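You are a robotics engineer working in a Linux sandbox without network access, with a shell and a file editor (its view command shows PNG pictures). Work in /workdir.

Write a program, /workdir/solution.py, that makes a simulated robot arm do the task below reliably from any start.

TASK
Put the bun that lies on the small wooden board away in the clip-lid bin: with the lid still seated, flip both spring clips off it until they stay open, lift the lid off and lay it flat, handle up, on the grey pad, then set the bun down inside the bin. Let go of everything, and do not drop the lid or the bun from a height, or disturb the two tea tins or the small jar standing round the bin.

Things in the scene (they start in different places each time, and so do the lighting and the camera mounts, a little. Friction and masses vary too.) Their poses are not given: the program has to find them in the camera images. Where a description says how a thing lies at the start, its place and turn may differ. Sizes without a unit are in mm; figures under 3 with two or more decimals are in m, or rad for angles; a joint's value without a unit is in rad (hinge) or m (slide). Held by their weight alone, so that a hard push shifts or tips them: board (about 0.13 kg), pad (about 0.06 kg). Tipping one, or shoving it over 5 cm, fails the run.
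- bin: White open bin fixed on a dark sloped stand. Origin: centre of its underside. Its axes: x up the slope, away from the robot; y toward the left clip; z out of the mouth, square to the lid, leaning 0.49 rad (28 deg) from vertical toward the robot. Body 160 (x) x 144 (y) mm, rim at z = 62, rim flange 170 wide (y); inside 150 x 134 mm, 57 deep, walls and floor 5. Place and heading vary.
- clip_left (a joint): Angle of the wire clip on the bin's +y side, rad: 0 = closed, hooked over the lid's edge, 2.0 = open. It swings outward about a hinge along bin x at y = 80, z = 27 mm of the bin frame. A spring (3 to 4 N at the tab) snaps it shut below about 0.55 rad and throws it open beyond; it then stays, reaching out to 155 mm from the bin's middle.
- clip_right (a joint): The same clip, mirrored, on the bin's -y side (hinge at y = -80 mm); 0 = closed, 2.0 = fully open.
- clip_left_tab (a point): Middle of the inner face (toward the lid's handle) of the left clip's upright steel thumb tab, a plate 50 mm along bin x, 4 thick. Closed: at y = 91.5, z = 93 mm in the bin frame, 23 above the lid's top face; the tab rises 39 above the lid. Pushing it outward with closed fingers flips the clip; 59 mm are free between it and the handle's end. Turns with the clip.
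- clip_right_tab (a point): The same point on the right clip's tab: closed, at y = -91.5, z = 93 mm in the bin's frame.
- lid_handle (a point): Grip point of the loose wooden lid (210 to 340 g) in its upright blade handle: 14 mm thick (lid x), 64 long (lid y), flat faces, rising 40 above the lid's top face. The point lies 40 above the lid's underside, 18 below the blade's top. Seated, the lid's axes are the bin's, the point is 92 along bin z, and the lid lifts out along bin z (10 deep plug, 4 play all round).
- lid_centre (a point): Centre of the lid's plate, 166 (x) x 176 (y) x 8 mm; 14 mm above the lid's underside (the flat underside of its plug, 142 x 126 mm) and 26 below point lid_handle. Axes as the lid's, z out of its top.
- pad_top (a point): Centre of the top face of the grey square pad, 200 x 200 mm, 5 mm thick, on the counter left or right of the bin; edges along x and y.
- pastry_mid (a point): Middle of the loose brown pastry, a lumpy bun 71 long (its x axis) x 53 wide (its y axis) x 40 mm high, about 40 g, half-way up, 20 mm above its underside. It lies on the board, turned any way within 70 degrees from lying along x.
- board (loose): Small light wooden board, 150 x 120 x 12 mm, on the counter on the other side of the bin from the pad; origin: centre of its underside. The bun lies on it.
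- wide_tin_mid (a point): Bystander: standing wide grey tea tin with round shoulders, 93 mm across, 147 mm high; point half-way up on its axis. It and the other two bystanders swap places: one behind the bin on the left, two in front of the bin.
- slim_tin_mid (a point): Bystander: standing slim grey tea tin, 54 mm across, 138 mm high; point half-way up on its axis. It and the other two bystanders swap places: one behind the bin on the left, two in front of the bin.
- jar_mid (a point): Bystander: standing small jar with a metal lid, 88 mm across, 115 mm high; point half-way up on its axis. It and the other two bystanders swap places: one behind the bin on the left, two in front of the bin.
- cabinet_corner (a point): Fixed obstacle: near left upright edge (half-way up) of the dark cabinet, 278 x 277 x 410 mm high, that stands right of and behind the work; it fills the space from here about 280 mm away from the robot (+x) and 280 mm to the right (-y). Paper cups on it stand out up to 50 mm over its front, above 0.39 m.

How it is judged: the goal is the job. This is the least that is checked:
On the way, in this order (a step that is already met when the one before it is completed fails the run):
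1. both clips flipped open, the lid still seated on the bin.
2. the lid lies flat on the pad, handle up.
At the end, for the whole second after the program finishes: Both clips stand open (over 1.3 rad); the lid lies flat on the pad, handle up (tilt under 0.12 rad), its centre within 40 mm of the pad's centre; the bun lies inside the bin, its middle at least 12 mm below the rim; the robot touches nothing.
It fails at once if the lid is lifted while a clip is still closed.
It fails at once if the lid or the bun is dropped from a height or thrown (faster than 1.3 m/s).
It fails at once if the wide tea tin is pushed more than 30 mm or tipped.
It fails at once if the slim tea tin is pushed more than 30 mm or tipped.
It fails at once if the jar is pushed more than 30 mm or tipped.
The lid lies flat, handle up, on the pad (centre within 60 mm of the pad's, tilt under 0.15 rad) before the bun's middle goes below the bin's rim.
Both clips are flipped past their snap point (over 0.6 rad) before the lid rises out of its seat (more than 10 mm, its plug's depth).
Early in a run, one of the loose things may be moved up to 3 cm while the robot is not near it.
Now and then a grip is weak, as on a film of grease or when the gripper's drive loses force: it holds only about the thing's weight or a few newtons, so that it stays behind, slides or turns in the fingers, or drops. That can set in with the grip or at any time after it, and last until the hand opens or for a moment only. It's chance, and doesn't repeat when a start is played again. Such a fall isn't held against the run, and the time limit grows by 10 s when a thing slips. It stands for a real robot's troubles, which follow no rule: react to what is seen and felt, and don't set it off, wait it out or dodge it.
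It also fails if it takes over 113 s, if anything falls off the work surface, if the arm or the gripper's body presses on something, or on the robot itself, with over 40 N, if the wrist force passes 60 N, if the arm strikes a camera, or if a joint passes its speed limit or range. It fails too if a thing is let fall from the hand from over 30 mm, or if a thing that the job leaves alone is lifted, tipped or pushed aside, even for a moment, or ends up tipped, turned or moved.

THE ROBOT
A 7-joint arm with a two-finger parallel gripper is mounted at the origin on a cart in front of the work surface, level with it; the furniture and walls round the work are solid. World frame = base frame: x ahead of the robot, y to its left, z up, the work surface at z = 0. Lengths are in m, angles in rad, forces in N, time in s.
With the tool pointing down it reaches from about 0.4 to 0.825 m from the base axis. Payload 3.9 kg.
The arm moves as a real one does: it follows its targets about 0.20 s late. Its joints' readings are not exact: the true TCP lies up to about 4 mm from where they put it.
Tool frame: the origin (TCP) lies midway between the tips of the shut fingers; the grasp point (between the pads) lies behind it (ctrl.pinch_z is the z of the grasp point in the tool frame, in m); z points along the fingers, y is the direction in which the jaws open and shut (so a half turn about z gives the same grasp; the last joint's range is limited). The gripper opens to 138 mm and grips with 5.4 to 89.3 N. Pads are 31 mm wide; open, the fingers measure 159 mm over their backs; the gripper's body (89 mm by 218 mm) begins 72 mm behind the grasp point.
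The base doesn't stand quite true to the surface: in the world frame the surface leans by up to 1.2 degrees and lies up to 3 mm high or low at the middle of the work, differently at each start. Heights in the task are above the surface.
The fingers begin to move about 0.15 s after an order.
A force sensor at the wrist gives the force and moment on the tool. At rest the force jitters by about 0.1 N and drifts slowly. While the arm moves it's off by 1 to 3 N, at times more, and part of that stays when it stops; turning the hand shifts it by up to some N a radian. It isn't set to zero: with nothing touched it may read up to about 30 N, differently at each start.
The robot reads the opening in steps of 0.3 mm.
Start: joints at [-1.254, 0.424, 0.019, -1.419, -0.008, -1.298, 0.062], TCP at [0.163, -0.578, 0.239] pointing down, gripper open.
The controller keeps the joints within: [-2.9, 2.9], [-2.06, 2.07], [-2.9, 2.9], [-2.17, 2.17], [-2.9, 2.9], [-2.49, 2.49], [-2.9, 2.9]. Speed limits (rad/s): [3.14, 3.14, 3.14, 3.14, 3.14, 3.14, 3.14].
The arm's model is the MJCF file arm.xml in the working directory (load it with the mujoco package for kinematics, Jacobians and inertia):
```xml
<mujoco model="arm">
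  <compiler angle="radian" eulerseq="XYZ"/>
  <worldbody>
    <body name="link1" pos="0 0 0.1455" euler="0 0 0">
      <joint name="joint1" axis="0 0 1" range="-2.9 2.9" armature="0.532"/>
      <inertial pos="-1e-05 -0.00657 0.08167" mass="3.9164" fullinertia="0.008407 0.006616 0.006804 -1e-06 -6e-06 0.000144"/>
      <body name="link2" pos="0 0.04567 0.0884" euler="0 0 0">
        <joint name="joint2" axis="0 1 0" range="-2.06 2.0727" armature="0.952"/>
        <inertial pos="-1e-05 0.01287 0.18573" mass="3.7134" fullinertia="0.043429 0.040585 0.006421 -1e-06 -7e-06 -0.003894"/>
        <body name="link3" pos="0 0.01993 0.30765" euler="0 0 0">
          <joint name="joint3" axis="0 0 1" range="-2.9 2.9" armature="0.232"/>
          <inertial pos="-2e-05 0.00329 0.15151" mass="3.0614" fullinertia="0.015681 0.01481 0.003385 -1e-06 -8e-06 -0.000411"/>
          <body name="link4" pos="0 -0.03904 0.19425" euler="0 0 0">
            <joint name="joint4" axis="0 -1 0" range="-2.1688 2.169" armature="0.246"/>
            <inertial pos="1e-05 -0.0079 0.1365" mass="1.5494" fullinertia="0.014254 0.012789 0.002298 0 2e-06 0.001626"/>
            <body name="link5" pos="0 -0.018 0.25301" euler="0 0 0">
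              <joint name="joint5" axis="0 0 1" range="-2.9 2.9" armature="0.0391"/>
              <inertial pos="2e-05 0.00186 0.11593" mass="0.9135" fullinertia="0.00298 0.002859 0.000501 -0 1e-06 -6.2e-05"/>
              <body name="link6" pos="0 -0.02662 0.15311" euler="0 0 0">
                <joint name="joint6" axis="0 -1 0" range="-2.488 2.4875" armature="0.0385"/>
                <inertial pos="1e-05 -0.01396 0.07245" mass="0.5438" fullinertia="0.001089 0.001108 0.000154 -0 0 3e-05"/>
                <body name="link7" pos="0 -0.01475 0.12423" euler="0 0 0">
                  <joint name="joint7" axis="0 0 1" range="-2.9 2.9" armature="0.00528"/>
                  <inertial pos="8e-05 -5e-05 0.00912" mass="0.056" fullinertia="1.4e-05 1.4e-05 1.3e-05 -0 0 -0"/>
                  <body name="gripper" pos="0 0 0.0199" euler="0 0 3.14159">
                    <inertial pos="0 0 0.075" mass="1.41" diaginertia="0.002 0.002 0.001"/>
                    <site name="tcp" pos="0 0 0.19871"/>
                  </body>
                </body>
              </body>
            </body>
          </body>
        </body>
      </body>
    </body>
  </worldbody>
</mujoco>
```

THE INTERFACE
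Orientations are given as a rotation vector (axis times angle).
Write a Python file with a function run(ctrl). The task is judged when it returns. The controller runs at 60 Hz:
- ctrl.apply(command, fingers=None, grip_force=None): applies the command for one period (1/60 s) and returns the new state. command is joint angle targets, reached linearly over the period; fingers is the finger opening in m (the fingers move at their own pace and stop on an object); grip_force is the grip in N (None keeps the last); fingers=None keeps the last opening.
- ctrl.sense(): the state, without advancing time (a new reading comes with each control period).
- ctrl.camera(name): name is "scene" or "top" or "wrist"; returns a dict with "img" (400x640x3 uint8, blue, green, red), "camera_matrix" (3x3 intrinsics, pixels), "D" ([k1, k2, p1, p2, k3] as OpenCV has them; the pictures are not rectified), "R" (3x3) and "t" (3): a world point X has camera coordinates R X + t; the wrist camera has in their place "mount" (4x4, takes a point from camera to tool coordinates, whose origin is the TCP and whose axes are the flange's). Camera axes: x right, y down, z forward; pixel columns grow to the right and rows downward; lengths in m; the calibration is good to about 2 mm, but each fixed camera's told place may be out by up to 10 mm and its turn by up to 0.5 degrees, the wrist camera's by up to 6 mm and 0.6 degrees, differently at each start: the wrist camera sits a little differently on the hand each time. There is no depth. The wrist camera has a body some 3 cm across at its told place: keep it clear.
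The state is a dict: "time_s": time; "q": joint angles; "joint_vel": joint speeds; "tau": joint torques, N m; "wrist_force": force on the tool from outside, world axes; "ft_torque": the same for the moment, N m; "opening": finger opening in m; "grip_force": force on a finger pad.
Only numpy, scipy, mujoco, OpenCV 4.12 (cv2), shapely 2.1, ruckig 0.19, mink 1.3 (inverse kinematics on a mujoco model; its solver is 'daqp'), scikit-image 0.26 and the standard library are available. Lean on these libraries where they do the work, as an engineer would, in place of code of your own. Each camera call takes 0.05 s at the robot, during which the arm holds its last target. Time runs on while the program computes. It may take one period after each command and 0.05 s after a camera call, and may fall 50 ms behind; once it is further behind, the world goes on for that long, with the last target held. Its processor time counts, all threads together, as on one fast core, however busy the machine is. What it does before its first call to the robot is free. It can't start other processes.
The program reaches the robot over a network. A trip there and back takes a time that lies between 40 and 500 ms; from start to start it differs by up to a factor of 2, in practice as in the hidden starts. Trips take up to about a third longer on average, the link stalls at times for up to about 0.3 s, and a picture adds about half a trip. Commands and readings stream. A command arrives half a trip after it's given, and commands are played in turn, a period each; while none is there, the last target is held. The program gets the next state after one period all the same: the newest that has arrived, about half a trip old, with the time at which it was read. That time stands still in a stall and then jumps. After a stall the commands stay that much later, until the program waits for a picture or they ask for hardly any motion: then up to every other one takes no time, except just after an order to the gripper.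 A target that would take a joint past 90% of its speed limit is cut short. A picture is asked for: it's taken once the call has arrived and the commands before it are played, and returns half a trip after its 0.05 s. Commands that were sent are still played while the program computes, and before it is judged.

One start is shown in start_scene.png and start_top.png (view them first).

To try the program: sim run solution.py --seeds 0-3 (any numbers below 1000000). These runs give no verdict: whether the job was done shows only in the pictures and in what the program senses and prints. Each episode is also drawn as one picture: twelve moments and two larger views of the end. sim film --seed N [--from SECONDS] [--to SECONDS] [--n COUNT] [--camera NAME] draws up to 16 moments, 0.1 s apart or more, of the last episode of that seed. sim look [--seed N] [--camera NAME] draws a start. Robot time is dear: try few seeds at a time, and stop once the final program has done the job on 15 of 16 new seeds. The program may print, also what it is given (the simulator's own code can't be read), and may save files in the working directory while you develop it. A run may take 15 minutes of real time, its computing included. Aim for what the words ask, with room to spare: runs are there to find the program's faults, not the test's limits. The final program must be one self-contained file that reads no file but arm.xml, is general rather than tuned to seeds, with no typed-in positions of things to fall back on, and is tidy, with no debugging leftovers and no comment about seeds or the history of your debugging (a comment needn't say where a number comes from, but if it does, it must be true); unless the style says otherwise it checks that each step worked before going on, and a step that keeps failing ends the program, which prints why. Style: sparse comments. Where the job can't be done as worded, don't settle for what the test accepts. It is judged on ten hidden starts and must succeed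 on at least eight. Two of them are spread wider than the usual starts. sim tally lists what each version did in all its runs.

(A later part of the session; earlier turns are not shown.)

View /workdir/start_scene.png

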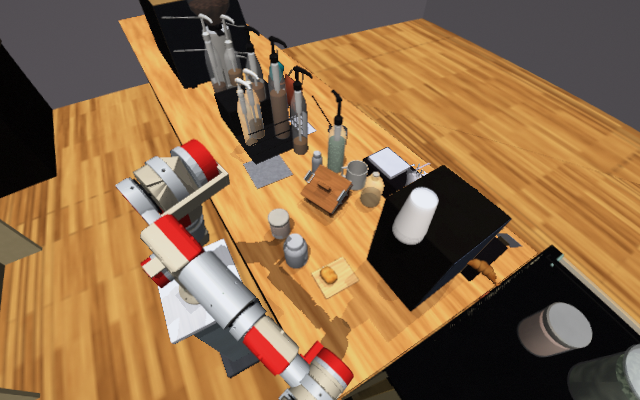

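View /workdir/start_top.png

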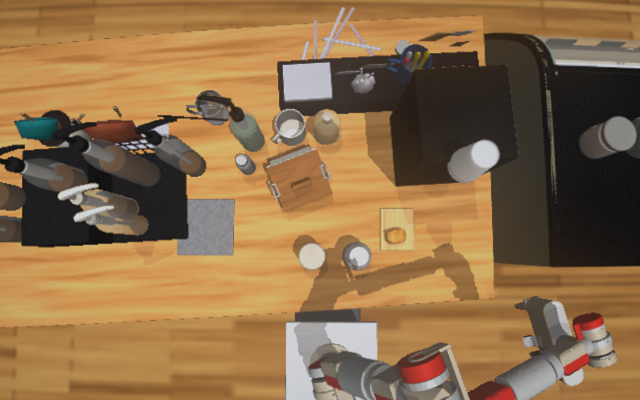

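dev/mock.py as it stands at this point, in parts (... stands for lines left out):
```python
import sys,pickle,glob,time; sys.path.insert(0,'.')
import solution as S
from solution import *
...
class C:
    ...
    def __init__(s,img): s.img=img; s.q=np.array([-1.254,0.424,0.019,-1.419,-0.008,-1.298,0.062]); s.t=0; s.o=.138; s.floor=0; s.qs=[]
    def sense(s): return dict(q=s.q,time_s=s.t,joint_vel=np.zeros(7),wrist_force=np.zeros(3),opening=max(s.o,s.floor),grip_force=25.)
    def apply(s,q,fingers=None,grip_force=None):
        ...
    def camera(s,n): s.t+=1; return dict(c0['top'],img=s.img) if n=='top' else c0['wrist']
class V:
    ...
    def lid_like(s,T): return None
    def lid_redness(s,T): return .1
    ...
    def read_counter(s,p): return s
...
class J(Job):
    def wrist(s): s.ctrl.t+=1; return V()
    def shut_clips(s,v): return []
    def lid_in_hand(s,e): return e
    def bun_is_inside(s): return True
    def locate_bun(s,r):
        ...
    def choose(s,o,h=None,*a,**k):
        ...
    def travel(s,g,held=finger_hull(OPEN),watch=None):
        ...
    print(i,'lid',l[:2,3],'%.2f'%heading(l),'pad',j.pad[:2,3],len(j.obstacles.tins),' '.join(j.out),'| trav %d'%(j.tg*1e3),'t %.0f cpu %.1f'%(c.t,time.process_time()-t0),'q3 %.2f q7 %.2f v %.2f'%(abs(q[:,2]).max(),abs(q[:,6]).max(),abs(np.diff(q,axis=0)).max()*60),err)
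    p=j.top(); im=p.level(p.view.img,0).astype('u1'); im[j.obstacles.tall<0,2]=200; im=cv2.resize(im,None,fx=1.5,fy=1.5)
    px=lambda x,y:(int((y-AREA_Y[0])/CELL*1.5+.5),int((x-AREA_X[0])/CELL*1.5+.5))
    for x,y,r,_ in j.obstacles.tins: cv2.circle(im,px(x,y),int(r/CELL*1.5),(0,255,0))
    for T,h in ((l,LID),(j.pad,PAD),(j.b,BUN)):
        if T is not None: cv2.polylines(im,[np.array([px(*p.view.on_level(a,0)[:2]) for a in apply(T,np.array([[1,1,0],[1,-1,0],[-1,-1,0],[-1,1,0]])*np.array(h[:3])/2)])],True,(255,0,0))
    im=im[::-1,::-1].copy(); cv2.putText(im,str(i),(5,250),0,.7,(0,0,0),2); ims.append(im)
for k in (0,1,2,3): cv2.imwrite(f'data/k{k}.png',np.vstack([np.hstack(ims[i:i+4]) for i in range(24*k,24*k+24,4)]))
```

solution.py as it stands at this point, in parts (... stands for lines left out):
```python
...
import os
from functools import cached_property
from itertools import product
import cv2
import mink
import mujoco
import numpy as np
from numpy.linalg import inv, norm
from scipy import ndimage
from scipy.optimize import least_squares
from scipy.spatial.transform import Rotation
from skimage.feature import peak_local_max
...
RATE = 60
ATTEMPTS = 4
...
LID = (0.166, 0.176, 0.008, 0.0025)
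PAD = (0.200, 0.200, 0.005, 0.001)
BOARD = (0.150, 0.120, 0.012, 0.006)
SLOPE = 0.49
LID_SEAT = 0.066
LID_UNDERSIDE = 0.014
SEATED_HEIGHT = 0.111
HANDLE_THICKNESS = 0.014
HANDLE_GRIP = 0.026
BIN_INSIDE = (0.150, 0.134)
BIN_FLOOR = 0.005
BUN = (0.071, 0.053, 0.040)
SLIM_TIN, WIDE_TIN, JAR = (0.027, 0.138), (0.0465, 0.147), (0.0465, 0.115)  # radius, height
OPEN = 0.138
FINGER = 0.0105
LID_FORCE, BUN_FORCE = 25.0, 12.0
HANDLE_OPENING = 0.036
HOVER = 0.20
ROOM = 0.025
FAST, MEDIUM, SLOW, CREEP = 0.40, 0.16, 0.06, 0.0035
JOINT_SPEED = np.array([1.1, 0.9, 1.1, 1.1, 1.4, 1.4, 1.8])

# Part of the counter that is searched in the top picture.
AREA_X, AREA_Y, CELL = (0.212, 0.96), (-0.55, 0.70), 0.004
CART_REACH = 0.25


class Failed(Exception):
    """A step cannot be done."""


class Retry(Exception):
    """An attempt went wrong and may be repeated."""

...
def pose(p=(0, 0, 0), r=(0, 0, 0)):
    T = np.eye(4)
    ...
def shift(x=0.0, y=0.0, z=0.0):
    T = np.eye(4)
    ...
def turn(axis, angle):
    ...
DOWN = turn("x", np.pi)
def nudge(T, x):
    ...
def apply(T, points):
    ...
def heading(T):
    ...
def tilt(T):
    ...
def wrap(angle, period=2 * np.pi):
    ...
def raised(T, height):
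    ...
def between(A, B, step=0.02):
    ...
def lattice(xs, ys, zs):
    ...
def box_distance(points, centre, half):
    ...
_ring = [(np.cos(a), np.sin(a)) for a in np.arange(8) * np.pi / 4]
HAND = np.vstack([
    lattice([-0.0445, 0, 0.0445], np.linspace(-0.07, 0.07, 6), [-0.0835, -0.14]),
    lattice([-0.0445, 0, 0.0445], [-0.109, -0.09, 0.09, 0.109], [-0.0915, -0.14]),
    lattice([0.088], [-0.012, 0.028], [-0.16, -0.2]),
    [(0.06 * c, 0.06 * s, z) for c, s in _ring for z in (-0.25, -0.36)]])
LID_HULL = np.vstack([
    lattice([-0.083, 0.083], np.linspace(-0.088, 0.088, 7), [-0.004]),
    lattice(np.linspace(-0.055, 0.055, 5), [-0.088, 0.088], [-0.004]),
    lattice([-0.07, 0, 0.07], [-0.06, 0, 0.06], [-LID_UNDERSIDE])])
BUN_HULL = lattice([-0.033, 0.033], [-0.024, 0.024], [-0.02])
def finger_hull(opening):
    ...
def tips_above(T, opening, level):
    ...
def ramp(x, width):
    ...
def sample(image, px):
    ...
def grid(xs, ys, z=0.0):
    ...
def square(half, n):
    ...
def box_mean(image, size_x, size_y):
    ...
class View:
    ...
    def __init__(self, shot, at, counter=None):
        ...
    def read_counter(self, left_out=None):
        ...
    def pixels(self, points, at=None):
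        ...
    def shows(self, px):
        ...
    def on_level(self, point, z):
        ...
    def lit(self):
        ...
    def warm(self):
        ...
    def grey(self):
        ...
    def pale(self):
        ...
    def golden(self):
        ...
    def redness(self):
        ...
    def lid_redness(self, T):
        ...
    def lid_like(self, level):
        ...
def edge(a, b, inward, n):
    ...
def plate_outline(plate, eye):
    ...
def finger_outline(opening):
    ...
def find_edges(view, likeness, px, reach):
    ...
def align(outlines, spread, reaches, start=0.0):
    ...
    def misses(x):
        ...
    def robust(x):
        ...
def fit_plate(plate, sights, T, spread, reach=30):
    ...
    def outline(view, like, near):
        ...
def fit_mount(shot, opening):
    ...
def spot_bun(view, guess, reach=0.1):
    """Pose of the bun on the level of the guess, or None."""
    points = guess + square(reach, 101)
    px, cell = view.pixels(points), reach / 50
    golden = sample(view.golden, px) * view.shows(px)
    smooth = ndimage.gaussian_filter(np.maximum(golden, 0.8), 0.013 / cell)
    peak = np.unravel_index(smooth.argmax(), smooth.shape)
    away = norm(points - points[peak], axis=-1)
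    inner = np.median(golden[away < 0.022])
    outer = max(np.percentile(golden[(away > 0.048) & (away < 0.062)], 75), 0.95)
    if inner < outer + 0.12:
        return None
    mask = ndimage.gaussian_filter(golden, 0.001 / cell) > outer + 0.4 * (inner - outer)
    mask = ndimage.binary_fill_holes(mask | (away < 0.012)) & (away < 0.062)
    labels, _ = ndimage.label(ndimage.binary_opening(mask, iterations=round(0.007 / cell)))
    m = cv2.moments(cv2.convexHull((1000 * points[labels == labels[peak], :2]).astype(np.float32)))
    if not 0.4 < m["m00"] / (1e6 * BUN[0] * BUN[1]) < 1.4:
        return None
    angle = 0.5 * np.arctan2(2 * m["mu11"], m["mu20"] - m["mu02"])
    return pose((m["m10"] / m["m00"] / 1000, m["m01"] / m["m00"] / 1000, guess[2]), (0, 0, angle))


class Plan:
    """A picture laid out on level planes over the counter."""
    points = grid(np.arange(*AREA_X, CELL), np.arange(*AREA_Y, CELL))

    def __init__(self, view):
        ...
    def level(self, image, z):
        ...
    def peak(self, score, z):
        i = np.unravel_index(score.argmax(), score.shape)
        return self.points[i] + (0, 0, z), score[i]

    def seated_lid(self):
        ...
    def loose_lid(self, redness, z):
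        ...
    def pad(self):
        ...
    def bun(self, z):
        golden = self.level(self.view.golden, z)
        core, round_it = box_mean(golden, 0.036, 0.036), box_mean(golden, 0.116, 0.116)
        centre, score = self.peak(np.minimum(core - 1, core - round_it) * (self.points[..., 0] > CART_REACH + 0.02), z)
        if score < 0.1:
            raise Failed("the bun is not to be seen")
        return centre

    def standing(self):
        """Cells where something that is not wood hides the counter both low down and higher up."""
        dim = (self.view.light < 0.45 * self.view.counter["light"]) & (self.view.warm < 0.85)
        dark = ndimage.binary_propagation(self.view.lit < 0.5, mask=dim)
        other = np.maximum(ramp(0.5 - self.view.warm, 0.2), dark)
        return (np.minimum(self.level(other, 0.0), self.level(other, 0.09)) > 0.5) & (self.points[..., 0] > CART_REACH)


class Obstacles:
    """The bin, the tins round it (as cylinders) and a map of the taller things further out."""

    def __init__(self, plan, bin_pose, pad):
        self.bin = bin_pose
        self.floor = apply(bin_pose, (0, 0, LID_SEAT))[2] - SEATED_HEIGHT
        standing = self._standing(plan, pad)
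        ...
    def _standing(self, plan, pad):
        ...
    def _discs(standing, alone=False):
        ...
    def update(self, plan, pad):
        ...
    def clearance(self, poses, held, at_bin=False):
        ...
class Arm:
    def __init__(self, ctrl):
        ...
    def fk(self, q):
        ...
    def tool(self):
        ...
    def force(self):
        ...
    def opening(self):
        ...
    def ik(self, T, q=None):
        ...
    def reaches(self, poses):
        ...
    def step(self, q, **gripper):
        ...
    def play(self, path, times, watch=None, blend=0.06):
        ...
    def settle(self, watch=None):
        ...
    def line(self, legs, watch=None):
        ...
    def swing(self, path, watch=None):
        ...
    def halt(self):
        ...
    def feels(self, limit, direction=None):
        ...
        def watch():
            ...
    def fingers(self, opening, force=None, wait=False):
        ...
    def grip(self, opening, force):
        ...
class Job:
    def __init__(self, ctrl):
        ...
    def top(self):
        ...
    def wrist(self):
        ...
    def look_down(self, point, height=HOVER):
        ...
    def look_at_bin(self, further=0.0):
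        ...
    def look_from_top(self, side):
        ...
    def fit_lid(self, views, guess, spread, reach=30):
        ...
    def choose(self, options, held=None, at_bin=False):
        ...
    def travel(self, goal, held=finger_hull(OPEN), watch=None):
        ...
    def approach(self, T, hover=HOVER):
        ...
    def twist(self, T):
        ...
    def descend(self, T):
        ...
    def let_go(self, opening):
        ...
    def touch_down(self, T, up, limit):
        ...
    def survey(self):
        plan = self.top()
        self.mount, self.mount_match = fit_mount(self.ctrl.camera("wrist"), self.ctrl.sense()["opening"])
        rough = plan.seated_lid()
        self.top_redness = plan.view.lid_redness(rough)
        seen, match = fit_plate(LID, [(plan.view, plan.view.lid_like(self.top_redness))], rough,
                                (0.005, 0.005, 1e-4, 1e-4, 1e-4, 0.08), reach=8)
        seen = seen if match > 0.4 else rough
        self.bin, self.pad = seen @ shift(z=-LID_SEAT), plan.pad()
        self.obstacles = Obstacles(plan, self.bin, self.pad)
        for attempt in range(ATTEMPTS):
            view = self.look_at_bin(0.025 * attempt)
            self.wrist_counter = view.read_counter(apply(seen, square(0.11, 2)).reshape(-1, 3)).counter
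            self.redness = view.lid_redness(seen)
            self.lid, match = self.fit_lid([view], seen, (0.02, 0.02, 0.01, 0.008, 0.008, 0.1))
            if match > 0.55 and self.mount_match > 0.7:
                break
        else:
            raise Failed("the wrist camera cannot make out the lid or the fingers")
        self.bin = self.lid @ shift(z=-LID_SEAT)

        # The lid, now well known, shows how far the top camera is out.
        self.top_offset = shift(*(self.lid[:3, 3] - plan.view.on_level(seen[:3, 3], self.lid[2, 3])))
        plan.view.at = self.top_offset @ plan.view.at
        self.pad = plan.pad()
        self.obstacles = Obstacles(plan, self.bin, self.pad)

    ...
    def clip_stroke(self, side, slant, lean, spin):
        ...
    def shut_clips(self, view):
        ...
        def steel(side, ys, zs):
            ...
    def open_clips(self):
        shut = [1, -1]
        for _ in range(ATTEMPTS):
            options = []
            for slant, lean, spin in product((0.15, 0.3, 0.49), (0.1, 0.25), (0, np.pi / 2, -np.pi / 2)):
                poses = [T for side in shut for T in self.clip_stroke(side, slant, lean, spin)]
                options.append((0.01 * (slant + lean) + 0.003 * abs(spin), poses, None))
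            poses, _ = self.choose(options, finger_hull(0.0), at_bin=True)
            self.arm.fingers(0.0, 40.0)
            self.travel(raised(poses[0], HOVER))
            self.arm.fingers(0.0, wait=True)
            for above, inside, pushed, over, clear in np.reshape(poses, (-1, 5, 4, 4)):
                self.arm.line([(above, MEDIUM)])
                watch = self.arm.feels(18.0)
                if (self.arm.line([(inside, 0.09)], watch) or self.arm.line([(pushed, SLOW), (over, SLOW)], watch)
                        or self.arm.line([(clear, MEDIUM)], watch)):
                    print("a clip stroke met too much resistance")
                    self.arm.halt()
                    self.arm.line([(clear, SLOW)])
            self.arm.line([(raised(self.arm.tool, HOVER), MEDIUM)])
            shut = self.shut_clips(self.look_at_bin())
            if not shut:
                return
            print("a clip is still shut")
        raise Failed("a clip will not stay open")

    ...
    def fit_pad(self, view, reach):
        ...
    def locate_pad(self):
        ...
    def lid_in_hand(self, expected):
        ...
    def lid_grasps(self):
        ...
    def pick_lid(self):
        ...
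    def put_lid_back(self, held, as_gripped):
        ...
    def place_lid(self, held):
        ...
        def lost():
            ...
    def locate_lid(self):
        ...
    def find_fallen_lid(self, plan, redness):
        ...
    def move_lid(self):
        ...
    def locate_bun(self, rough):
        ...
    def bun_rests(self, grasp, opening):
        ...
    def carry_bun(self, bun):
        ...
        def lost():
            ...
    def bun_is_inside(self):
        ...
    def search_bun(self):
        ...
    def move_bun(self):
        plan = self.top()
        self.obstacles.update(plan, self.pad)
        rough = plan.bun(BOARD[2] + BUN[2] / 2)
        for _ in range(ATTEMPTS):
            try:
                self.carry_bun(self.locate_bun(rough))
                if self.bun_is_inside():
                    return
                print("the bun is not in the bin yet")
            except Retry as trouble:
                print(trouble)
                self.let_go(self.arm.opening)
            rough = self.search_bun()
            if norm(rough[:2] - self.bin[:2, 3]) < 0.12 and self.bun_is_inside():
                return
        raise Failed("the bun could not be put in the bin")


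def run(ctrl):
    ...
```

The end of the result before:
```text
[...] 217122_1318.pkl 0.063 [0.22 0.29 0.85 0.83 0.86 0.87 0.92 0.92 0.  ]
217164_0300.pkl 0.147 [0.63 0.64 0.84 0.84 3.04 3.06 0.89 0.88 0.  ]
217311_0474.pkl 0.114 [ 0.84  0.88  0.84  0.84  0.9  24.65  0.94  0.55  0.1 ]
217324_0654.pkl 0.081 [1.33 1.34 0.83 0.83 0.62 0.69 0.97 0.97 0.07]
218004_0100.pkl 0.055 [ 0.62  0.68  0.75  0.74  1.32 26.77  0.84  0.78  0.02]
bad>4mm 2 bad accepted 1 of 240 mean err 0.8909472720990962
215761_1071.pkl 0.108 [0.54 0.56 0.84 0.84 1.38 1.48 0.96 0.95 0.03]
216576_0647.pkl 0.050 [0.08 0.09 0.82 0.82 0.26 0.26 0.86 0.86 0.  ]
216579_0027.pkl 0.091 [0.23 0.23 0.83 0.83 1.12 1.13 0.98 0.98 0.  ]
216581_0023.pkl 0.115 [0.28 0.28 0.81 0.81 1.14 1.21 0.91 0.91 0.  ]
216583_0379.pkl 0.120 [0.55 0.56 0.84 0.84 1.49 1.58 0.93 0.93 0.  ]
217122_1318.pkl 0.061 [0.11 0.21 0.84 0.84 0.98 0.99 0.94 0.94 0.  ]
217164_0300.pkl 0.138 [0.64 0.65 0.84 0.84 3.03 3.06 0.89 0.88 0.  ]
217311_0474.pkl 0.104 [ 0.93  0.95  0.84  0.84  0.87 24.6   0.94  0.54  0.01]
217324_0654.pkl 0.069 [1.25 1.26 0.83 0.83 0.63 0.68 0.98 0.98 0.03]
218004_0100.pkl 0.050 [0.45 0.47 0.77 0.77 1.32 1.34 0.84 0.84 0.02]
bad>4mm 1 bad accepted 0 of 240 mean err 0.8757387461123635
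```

```bash
cd /workdir; cp dev/lum.py solution.py; python - <<'E'
import sys,pickle,glob; sys.path.insert(0,'.')
from solution import *
d=pickle.load(open(glob.glob('data/probe_*')[0],'rb')); ims=[]
for n in ('top','scene'):
    c=d[n]; M=np.eye(4);M[:3,:3]=c['R'];M[:3,3]=c['t']; V=View(c,inv(M)); im=cv2.resize((255*(c['img']/255.)**.6).astype('u1'),None,fx=2.5,fy=2.5,interpolation=cv2.INTER_CUBIC)
    for z,col in ((0,(0,255,0)),(.15,(255,0,0)),(.3,(0,0,255))):
        cv2.polylines(im,[np.int32(V.pixels(np.array([[.35,-.9,z],[.35,-.6,z],[.6,-.6,z],[1,-.6,z]]))*2.5)],False,col)
    ims.append(im[:,700:])
cv2.imwrite('data/m.png',np.hstack(ims))
c=d['top']; M=np.eye(4);M[:3,:3]=c['R'];M[:3,3]=c['t']; R=[]
for i in range(3,111):
    V=View(dict(c,img=cv2.imread(f'pics/look_{i}.png')),inv(M)).read_counter(); px=V.pixels(square(.02,5)+[.48,-.68,0]); R.append((np.median(sample(V.warm,px)),np.median(sample(V.light,px))/V.counter['light']))
print(np.percentile(R,[0,5,50,95,100],axis=0))
E
```

View /workdir/data/m.png

```text
[[0.31789485 0.29935551]
 [0.34467733 0.32415192]
 [0.38583231 0.4012235 ]
 [0.46468838 0.55613478]
 [0.5519402  0.72212976]]
```

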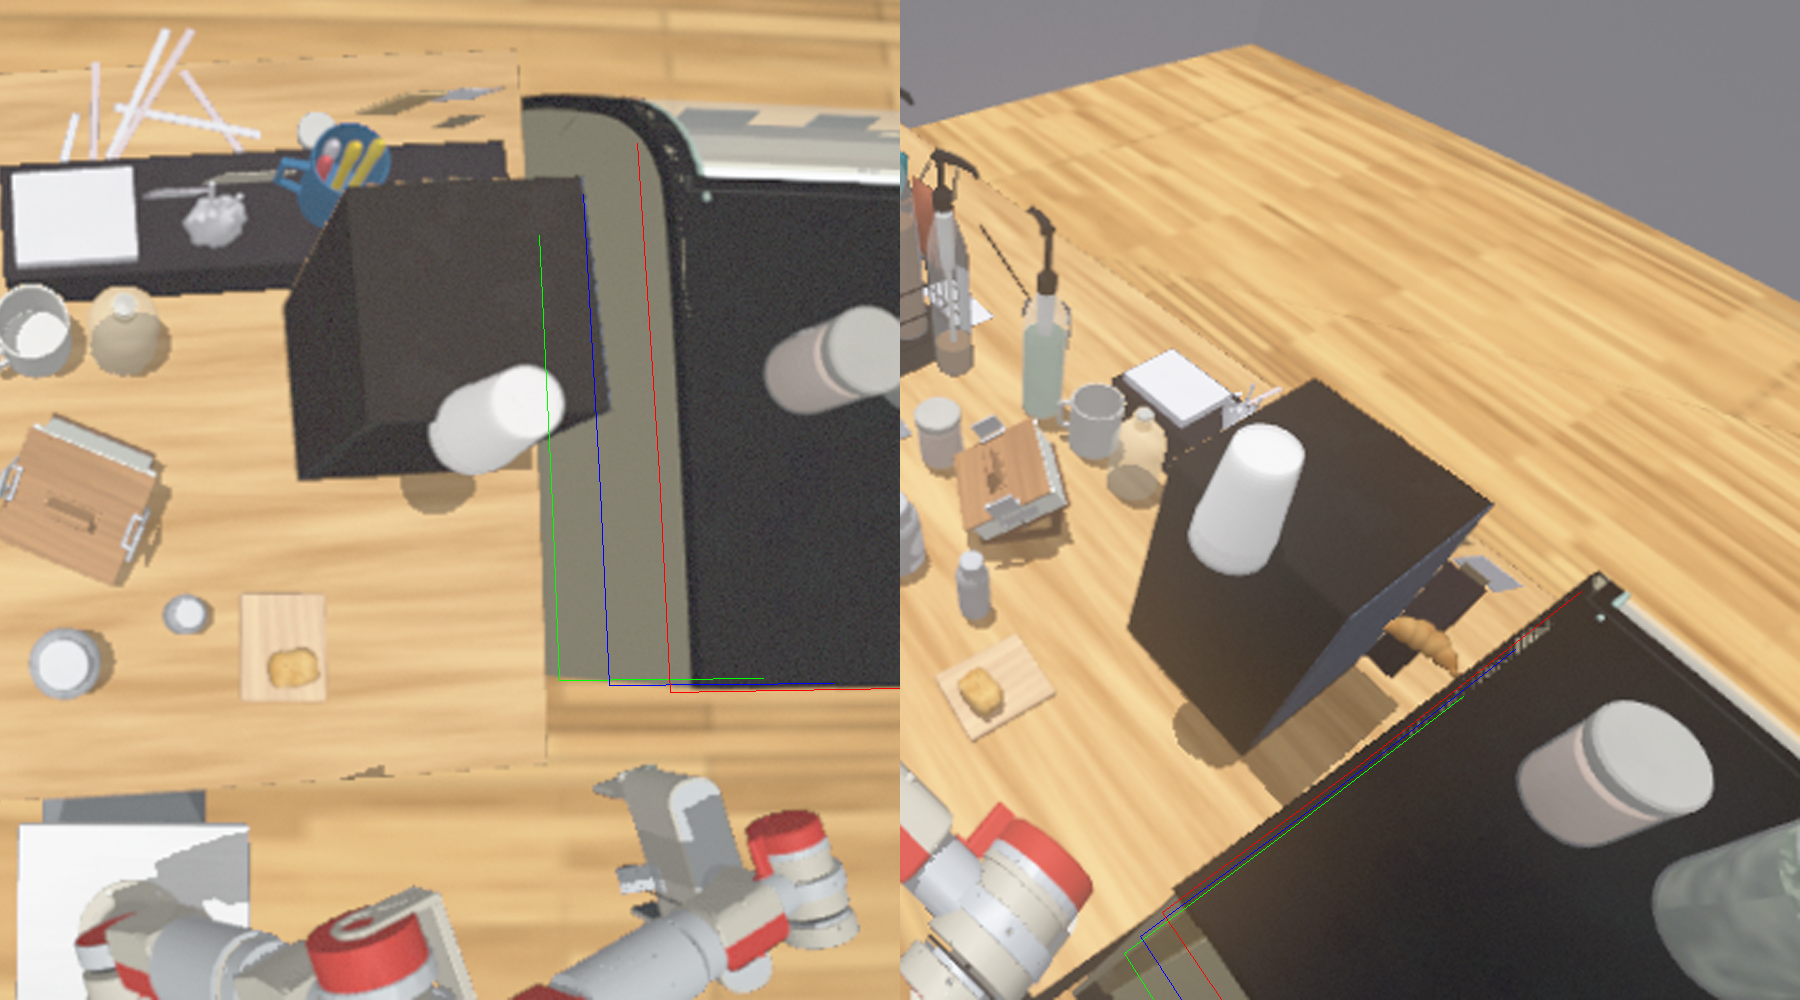

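```bash
cd /workdir; python - <<'E'
exec(open('dev/ed.py').read())
rep("# Part of the counter that is searched","class Failed",'''# The area that is mapped, and the near and right bounds of the counter within it.
AREA_X, AREA_Y, CELL = (0.212, 0.96), (-0.72, 0.70), 0.004
COUNTER_NEAR, COUNTER_RIGHT = 0.26, -0.54


''')
sub('''np.arange(*AREA_Y, CELL))
''','''np.arange(*AREA_Y, CELL))
    off_cart, past_counter = points[..., 0] > COUNTER_NEAR, points[..., 1] < COUNTER_RIGHT
''')
sub("        i = np.unravel_index(score.argmax(), score.shape)\n","        i = np.unravel_index(np.where(self.off_cart & ~self.past_counter, score, -1).argmax(), score.shape)\n")
sub(" * (self.points[..., 0] > CART_REACH + 0.02), z)",", z)")
rep("        return (np.minimum(self.level(other","class Obstacles",'''        hidden = np.minimum(self.level(other, 0.0), self.level(other, 0.09)) > 0.5
        return (hidden | self.past_counter & (self.level(self.view.warm, 0.0) < 0.7)) & self.off_cart


''')
sub("            self.lid, match = self.fit_lid([view], seen, (0.02, 0.02, 0.01, 0.008, 0.008, 0.1))\n",
'''            fits = [self.fit_lid([view], seen @ shift(x=x), (0.02, 0.02, 0.01, 0.008, 0.008, 0.1)) for x in (-0.008, 0.008)]
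            self.lid, match = max(fits, key=lambda f: f[1])
''')
sub("self.arm.fingers(0.0, 40.0)","self.arm.fingers(0.0, LID_FORCE)")
sub("self.let_go(self.arm.opening)","self.let_go(self.arm.opening + 0.01)")
save()
E
sed -i 's/for k in (0,1,2,3)/for k in (0,1,2,3)/' dev/mock.py; (python dev/mock.py -0.03 > data/mock1.txt & python dev/mock.py 0.03 > data/mock2.txt & wait);  python dev/mock.py > data/mock.txt; for f in data/mock*.txt; do echo $f; grep -E '!!!|^[a-z]|trav (-|[0-9] )| -[0-9]+[ (]|\] [0-24-9] |\] 3 .* [0-9][ (].*\|' $f; done
```

View /workdir/data/k2.png

```text
data/mock.txt
12 lid [ 0.607 -0.016] -0.24 pad [0.46  0.348] 3 120 35 120 75 57(p0.00) 75 75 36 26 29 | trav 9 t 65 cpu 0.5 q3 0.02 q7 2.45 v 1.80 
17 lid [0.643 0.011] -0.12 pad [ 0.512 -0.332] 3 120 31 120 28 80(p0.00) 26 28 70 59 25 | trav 5 t 66 cpu 0.6 q3 0.02 q7 2.25 v 1.80 
22 lid [ 0.548 -0.02 ] -0.34 pad [ 0.392 -0.324] 3 119 83 119 85 28(p0.00) 78 85 127 84 29 | trav 9 t 64 cpu 0.6 q3 0.50 q7 1.21 v 1.77 
43 lid [0.486 0.004] 0.12 pad [0.316 0.352] 3 119 24 119 126 65(p0.00) 72 126 138 94 23 | trav 6 t 64 cpu 0.8 q3 0.57 q7 1.45 v 1.73 
56 lid [0.622 0.018] -0.20 pad [ 0.472 -0.376] 3 99 62 120 45 56(p0.00) 45 45 139 21 29 | trav 1 t 65 cpu 0.7 q3 0.02 q7 1.29 v 1.40 
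69 lid [0.484 0.052] 0.07 pad [ 0.348 -0.26 ] 3 120 83 120 125 46(p0.08) 80 125 102 86 23 | trav 3 t 65 cpu 1.1 q3 0.59 q7 2.36 v 1.80 
76 lid [0.617 0.012] 0.12 pad [0.516 0.36 ] 3 103 35 103 70 67(p0.00) 45 70 50 25 30 | trav -4 t 66 cpu 0.9 q3 0.02 q7 1.87 v 1.80 
79 lid [ 0.636 -0.044] 0.26 pad [0.504 0.276] 3 56 16 54 106 51(p0.00) 59 106 36 27 34 | trav 9 t 66 cpu 0.9 q3 0.02 q7 2.34 v 1.80 
80 lid [0.463 0.02 ] -0.38 pad [0.28  0.396] 3 26 28 29 122 53(p0.00) 68 122 122 94 23 | trav -24 t 65 cpu 0.8 q3 0.53 q7 1.02 v 1.80 
85 lid [0.601 0.157] 0.28 pad [ 0.424 -0.192] 3 120 63 120 50 20(p0.00) 57 50 32 32 16 | trav 6 t 67 cpu 0.7 q3 0.02 q7 2.67 v 1.80 
108 lid [0.599 0.115] 0.21 pad [0.42  0.464] 3 120 83 120 42 30(p0.00) -16 30 63 58 29 | trav -16 t 65 cpu 0.5 q3 0.02 q7 2.45 v 1.80 
data/mock1.txt
5 lid [ 0.549 -0.029] -0.30 pad [0.388 0.296] 3 116 77 118 138 23(p0.00) 54 138 79 77 29 | trav 6 t 64 cpu 0.9 q3 0.36 q7 1.13 v 1.80 
12 lid [ 0.577 -0.016] -0.24 pad [0.428 0.348] 3 120 35 120 77 56(p0.00) 77 77 39 28 29 | trav -17 t 65 cpu 1.0 q3 0.16 q7 2.37 v 1.80 
13 lid [0.447 0.098] -0.29 pad [ 0.312 -0.292] 3 120 17 120 143 85(p0.00) 57 143 77 73 23 | trav -5 t 66 cpu 1.2 q3 0.55 q7 2.33 v 1.80 
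17 lid [0.612 0.011] -0.12 pad [ 0.48  -0.332] 3 120 29 120 32 80(p0.00) 30 32 70 59 25 | trav 1 t 66 cpu 0.9 q3 0.09 q7 2.29 v 1.80 
22 lid [ 0.518 -0.019] -0.34 pad [ 0.36  -0.324] 3 120 83 120 89 46(p0.00) 75 89 127 85 29 | trav -21 t 65 cpu 0.9 q3 0.45 q7 1.87 v 1.79 
23 lid [0.532 0.014] 0.12 pad [0.38  0.384] 3 118 39 118 26 30(p0.00) 26 26 77 70 24 | trav -12 t 64 cpu 0.9 q3 0.53 q7 1.60 v 1.48 
24 lid [ 0.503 -0.021] -0.32 pad [ 0.332 -0.384] 3 120 68 120 35 48(p0.00) 35 35 155 27 16 | trav -2 t 65 cpu 0.9 q3 0.59 q7 0.95 v 1.68 
30 lid [ 0.453 -0.025] -0.06 pad [0.296 0.288] 3 119 47 119 151 57(p0.16) 66 151 63 59 23 | trav -5 t 64 cpu 1.2 q3 0.63 q7 1.45 v 1.58 
31 lid [0.573 0.037] 0.05 pad [ 0.452 -0.244] 3 119 43 119 25 28(p0.00) 54 25 46 37 22 | trav 6 t 65 cpu 0.9 q3 0.29 q7 2.58 v 1.80 
34 lid [0.571 0.063] -0.19 pad [0.412 0.38 ] 3 118 83 118 67 35(p0.00) 26 29 22 45 25 | trav -5 t 65 cpu 0.8 q3 0.16 q7 2.64 v 1.80 
36 lid [0.577 0.079] 0.35 pad [0.464 0.452] 3 118 65 118 47 57(p0.00) 21 21 48 47 25 | trav 6 t 64 cpu 0.8 q3 0.02 q7 1.83 v 1.80 
37 lid [ 0.492 -0.079] -0.08 pad [ 0.364 -0.388] 3 119 62 119 86 32(p0.08) 80 86 158 55 24 | trav -6 t 64 cpu 1.0 q3 0.53 q7 2.33 v 1.80 
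38 lid [0.563 0.079] 0.13 pad [0.396 0.388] 3 118 68 118 27 21(p0.00) 32 27 33 38 29 | trav -9 t 64 cpu 0.9 q3 0.04 q7 2.41 v 1.80 
39 lid [0.542 0.08 ] 0.11 pad [0.396 0.44 ] 3 120 83 120 28 51(p0.00) 13 52 110 53 25 | trav -4 t 65 cpu 0.9 q3 0.41 q7 2.46 v 1.80 
41 lid [ 0.498 -0.036] -0.37 pad [ 0.308 -0.384] 3 119 64 119 94 46(p0.08) 91 94 134 67 24 | trav -13 t 64 cpu 1.2 q3 0.60 q7 2.16 v 1.74 
42 lid [0.519 0.077] 0.26 pad [0.34  0.408] 3 120 72 120 30 27(p0.00) 35 30 66 94 29 | trav -9 t 65 cpu 1.0 q3 0.26 q7 2.40 v 1.80 
43 lid [0.457 0.004] 0.12 pad [0.288 0.352] 3 119 22 119 123 65(p0.08) 72 123 138 94 23 | trav -21 t 64 cpu 1.4 q3 0.45 q7 1.54 v 1.80 
46 lid [ 0.495 -0.005] 0.26 pad [0.336 0.344] 3 120 43 120 88 33(p0.08) 88 88 106 93 23 | trav 6 t 64 cpu 1.0 q3 0.49 q7 1.99 v 1.80 
50 lid [0.539 0.096] 0.07 pad [ 0.404 -0.236] 3 119 62 119 57 30(p0.00) 52 57 36 44 26 | trav -9 t 66 cpu 1.0 q3 0.43 q7 2.40 v 1.80 
51 lid [0.504 0.011] 0.37 pad [0.344 0.32 ] 3 119 27 119 102 29(p0.00) 48 102 105 94 22 | trav -1 t 64 cpu 0.9 q3 0.56 q7 2.41 v 1.80 
56 lid [0.592 0.018] -0.20 pad [ 0.44  -0.376] 3 118 62 118 49 58(p0.00) 49 49 141 22 29 | trav -1 t 66 cpu 1.0 q3 0.38 q7 1.29 v 1.40 
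58 lid [ 0.561 -0.039] -0.12 pad [0.396 0.284] 3 119 54 119 118 31(p0.00) 66 118 33 57 29 | trav -4 t 65 cpu 1.0 q3 0.26 q7 2.26 v 1.80 
60 lid [0.452 0.065] -0.07 pad [ 0.324 -0.312] 3 119 29 39 59 60(p0.30) 59 59 36 34 20 | trav -28 t 65 cpu 1.5 q3 0.45 q7 1.29 v 1.80 
63 lid [0.484 0.104] -0.16 pad [0.352 0.396] 3 119 13 119 35 29(p0.00) 25 35 155 57 24 | trav -1 t 64 cpu 1.1 q3 0.53 q7 0.97 v 1.80 
64 lid [0.597 0.038] 0.00 pad [0.452 0.352] 3 120 36 120 53 83(p0.00) 53 53 27 21 29 | trav 6 t 66 cpu 1.0 q3 0.02 q7 2.29 v 1.80 
65 lid [ 0.484 -0.003] -0.15 pad [ 0.32 -0.32] 3 120 65 120 133 54(p0.16) 98 133 110 44 23 | trav -14 t 63 cpu 1.4 q3 0.49 q7 1.65 v 1.71 
68 lid [0.58  0.011] -0.16 pad [0.428 0.384] 3 119 50 119 60 75(p0.00) 22 22 42 55 29 | trav 6 t 64 cpu 0.8 q3 0.13 q7 2.35 v 1.80 
69 lid [0.453 0.052] 0.06 pad [ 0.32 -0.26] 3 119 77 119 123 62(p0.16) 81 123 102 85 23 | trav -25 t 65 cpu 1.2 q3 0.62 q7 2.39 v 1.80 
71 lid [ 0.493 -0.015] 0.34 pad [ 0.344 -0.36 ] 3 91 15 120 62 71(p0.00) 34 62 143 94 23 | trav 2 t 65 cpu 0.8 q3 0.52 q7 1.27 v 1.80 
73 lid [0.481 0.045] -0.32 pad [ 0.312 -0.224] 3 25 74 119 165 28(p0.08) 56 165 45 52 23 | trav -26 t 63 cpu 0.9 q3 0.44 q7 1.00 v 1.67 
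74 lid [0.525 0.053] 0.38 pad [0.4   0.436] 3 118 27 118 56 27(p0.00) 26 28 78 84 28 | trav -1 t 64 cpu 0.7 q3 0.09 q7 2.46 v 1.80 
76 lid [0.588 0.012] 0.12 pad [0.484 0.36 ] 3 102 42 104 70 64(p0.00) 46 70 50 14 25 | trav -5 t 66 cpu 0.9 q3 0.02 q7 1.81 v 1.80 
79 lid [ 0.606 -0.044] 0.26 pad [0.476 0.276] 3 56 9 55 102 53(p0.00) 62 102 34 25 34 | trav -8 t 66 cpu 0.9 q3 0.02 q7 2.36 v 1.80 
80 lid [0.434 0.02 ] -0.38 pad [0.264 0.396] 3 118 43 84 74 36(p0.30) 75 74 143 94 14 | trav -42 t 65 cpu 1.2 q3 0.52 q7 2.07 v 1.80 
81 lid [0.486 0.089] 0.09 pad [ 0.32  -0.184] 3 119 74 119 133 32(p0.08) 67 133 34 27 25 | trav -9 t 65 cpu 1.2 q3 0.57 q7 2.46 v 1.80 
83 lid [0.485 0.046] 0.37 pad [0.344 0.348] 3 117 56 117 94 28(p0.00) 66 94 154 55 24 | trav 9 t 63 cpu 0.9 q3 0.57 q7 1.66 v 1.49 
85 lid [0.57  0.157] 0.28 pad [ 0.396 -0.192] 3 120 61 120 50 20(p0.00) 57 50 35 23 18 | trav -21 t 65 cpu 1.0 q3 0.02 q7 2.57 v 1.80 
87 lid [0.608 0.055] -0.13 pad [0.464 0.412] 3 120 72 120 55 21(p0.00) 29 29 47 45 29 | trav 9 t 65 cpu 1.0 q3 0.02 q7 2.45 v 1.80 
89 lid [0.428 0.014] 0.13 pad [ 0.308 -0.312] 3 114 77 114 142 72(p0.16) 43 142 146 94 23 | trav -12 t 66 cpu 1.7 q3 0.57 q7 2.59 v 1.80 
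90 lid [0.524 0.01 ] -0.40 pad [0.364 0.296] 3 120 71 120 127 33(p0.08) 45 127 81 94 29 | trav 2 t 64 cpu 1.1 q3 0.50 q7 2.55 v 1.80 
91 lid [0.475 0.051] -0.09 pad [ 0.352 -0.292] 3 120 67 120 126 54(p0.16) 107 126 126 93 23 | trav 2 t 65 cpu 1.6 q3 0.59 q7 1.31 v 1.80 
94 lid [ 0.454 -0.004] -0.05 pad [0.3   0.296] 3 120 38 120 130 61(p0.16) 37 130 111 73 23 | trav 6 t 65 cpu 1.1 q3 0.64 q7 2.26 v 1.80 
97 lid [0.602 0.015] -0.03 pad [ 0.424 -0.344] 3 119 24 119 51 55(p0.00) 51 51 113 44 24 | trav 6 t 65 cpu 1.0 q3 0.17 q7 2.54 v 1.80 
98 lid [0.557 0.047] 0.38 pad [0.392 0.416] 3 119 32 119 22 21(p0.00) 22 22 75 43 34 | trav -9 t 64 cpu 0.7 q3 0.29 q7 1.51 v 1.40 
100 lid [ 0.565 -0.016] 0.34 pad [ 0.404 -0.336] 3 76 29 73 61 64(p0.00) 86 61 98 94 25 | trav -1 t 66 cpu 0.9 q3 0.02 q7 2.55 v 1.80 
101 lid [ 0.576 -0.009] -0.38 pad [ 0.396 -0.336] 3 120 78 120 73 53(p0.00) 73 73 150 57 25 | trav 6 t 64 cpu 0.8 q3 0.12 q7 2.51 v 1.79 
102 lid [0.552 0.01 ] 0.04 pad [ 0.392 -0.288] 3 118 24 118 63 26(p0.00) 90 63 74 77 29 | trav -9 t 64 cpu 0.8 q3 0.17 q7 2.16 v 1.80 
104 lid [0.433 0.03 ] 0.30 pad [0.312 0.396] 3 119 71 119 69 71(p0.08) 34 69 154 39 23 | trav -5 t 65 cpu 1.2 q3 0.54 q7 1.85 v 1.80 
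107 lid [0.555 0.032] -0.05 pad [ 0.352 -0.216] 3 120 43 120 98 28(p0.00) 90 98 65 65 29 | trav -19 t 64 cpu 0.8 q3 0.02 q7 2.46 v 1.80 
108 lid [0.569 0.115] 0.21 pad [0.392 0.464] 3 120 83 120 42 30(p0.00) -16 27 65 57 29 | trav -17 t 65 cpu 0.8 q3 0.02 q7 2.49 v 1.80 
109 lid [ 0.477 -0.04 ] -0.13 pad [0.32  0.288] 3 118 77 118 131 48(p0.08) 35 131 75 85 23 | trav -6 t 64 cpu 1.1 q3 0.49 q7 1.90 v 1.80 
110 lid [0.459 0.07 ] -0.14 pad [ 0.308 -0.276] 3 118 50 118 124 30(p0.08) 38 124 66 26 23 | trav -21 t 66 cpu 1.1 q3 0.58 q7 0.98 v 1.80 
data/mock2.txt
3 lid [0.581 0.013] -0.29 pad [0.432 0.356] 3 118 49 118 60 20(p0.00) 34 60 86 74 24 | trav 5 t 64 cpu 0.8 q3 0.05 q7 1.20 v 1.80 
8 lid [0.629 0.164] -0.19 pad [ 0.476 -0.22 ] 3 118 53 118 81 51(p0.00) 33 81 28 29 27 | trav -11 t 65 cpu 0.8 q3 0.02 q7 2.28 v 1.80 
11 lid [0.625 0.04 ] -0.27 pad [ 0.456 -0.26 ] 3 120 48 120 90 30(p0.00) 37 90 27 30 24 | trav -18 t 64 cpu 0.8 q3 0.02 q7 1.54 v 1.70 
17 lid [0.672 0.011] -0.12 pad [ 0.54  -0.332] 3 120 29 120 32 80(p0.00) 30 32 70 59 25 | trav 5 t 66 cpu 0.9 q3 0.02 q7 2.22 v 1.80 
20 lid [0.642 0.062] -0.34 pad [ 0.508 -0.316] 3 119 13 119 29 75(p0.00) 29 29 59 38 34 | trav 4 t 66 cpu 0.9 q3 0.02 q7 1.60 v 1.80 
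21 lid [0.643 0.09 ] 0.03 pad [0.52  0.428] 3 119 66 119 53 30(p0.00) 29 28 50 61 29 | trav -7 t 64 cpu 0.9 q3 0.02 q7 2.28 v 1.80 
28 lid [ 0.562 -0.079] -0.17 pad [0.408 0.292] 3 113 69 113 155 75(p0.00) 58 155 67 50 29 | trav -3 t 64 cpu 0.8 q3 0.18 q7 2.26 v 1.80 
29 lid [0.669 0.099] -0.35 pad [0.496 0.404] 3 114 22 114 41 33(p0.00) 41 41 22 33 34 | trav 0 t 64 cpu 0.8 q3 0.02 q7 1.53 v 1.80 
31 lid [0.633 0.037] 0.05 pad [ 0.512 -0.244] 3 119 43 119 25 28(p0.00) 54 25 46 37 22 | trav 7 t 65 cpu 0.9 q3 0.02 q7 2.52 v 1.80 
32 lid [ 0.567 -0.046] -0.02 pad [ 0.428 -0.312] 3 119 59 119 85 31(p0.00) 62 85 121 24 23 | trav -3 t 64 cpu 1.0 q3 0.44 q7 2.14 v 1.80 
44 lid [ 0.536 -0.08 ] 0.27 pad [ 0.416 -0.368] 3 117 22 117 87 27(p0.00) 62 87 143 94 23 | trav 7 t 64 cpu 0.9 q3 0.02 q7 2.23 v 1.80 
56 lid [0.652 0.018] -0.20 pad [ 0.5   -0.376] 3 118 62 118 49 58(p0.00) 49 49 141 22 33 | trav 1 t 65 cpu 0.9 q3 0.02 q7 1.35 v 1.40 
79 lid [ 0.666 -0.044] 0.26 pad [0.536 0.276] 3 56 9 55 102 53(p0.00) 62 102 34 25 35 | trav 10 t 65 cpu 0.9 q3 0.02 q7 2.31 v 1.80 
82 lid [0.572 0.092] 0.11 pad [ 0.452 -0.208] 3 118 76 118 97 48(p0.00) 46 97 30 33 19 | trav -2 t 63 cpu 0.9 q3 0.09 q7 1.47 v 1.40 
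108 lid [0.629 0.115] 0.21 pad [0.452 0.464] 3 120 83 120 42 30(p0.00) -16 27 65 57 29 | trav -17 t 65 cpu 0.9 q3 0.02 q7 2.41 v 1.80
```

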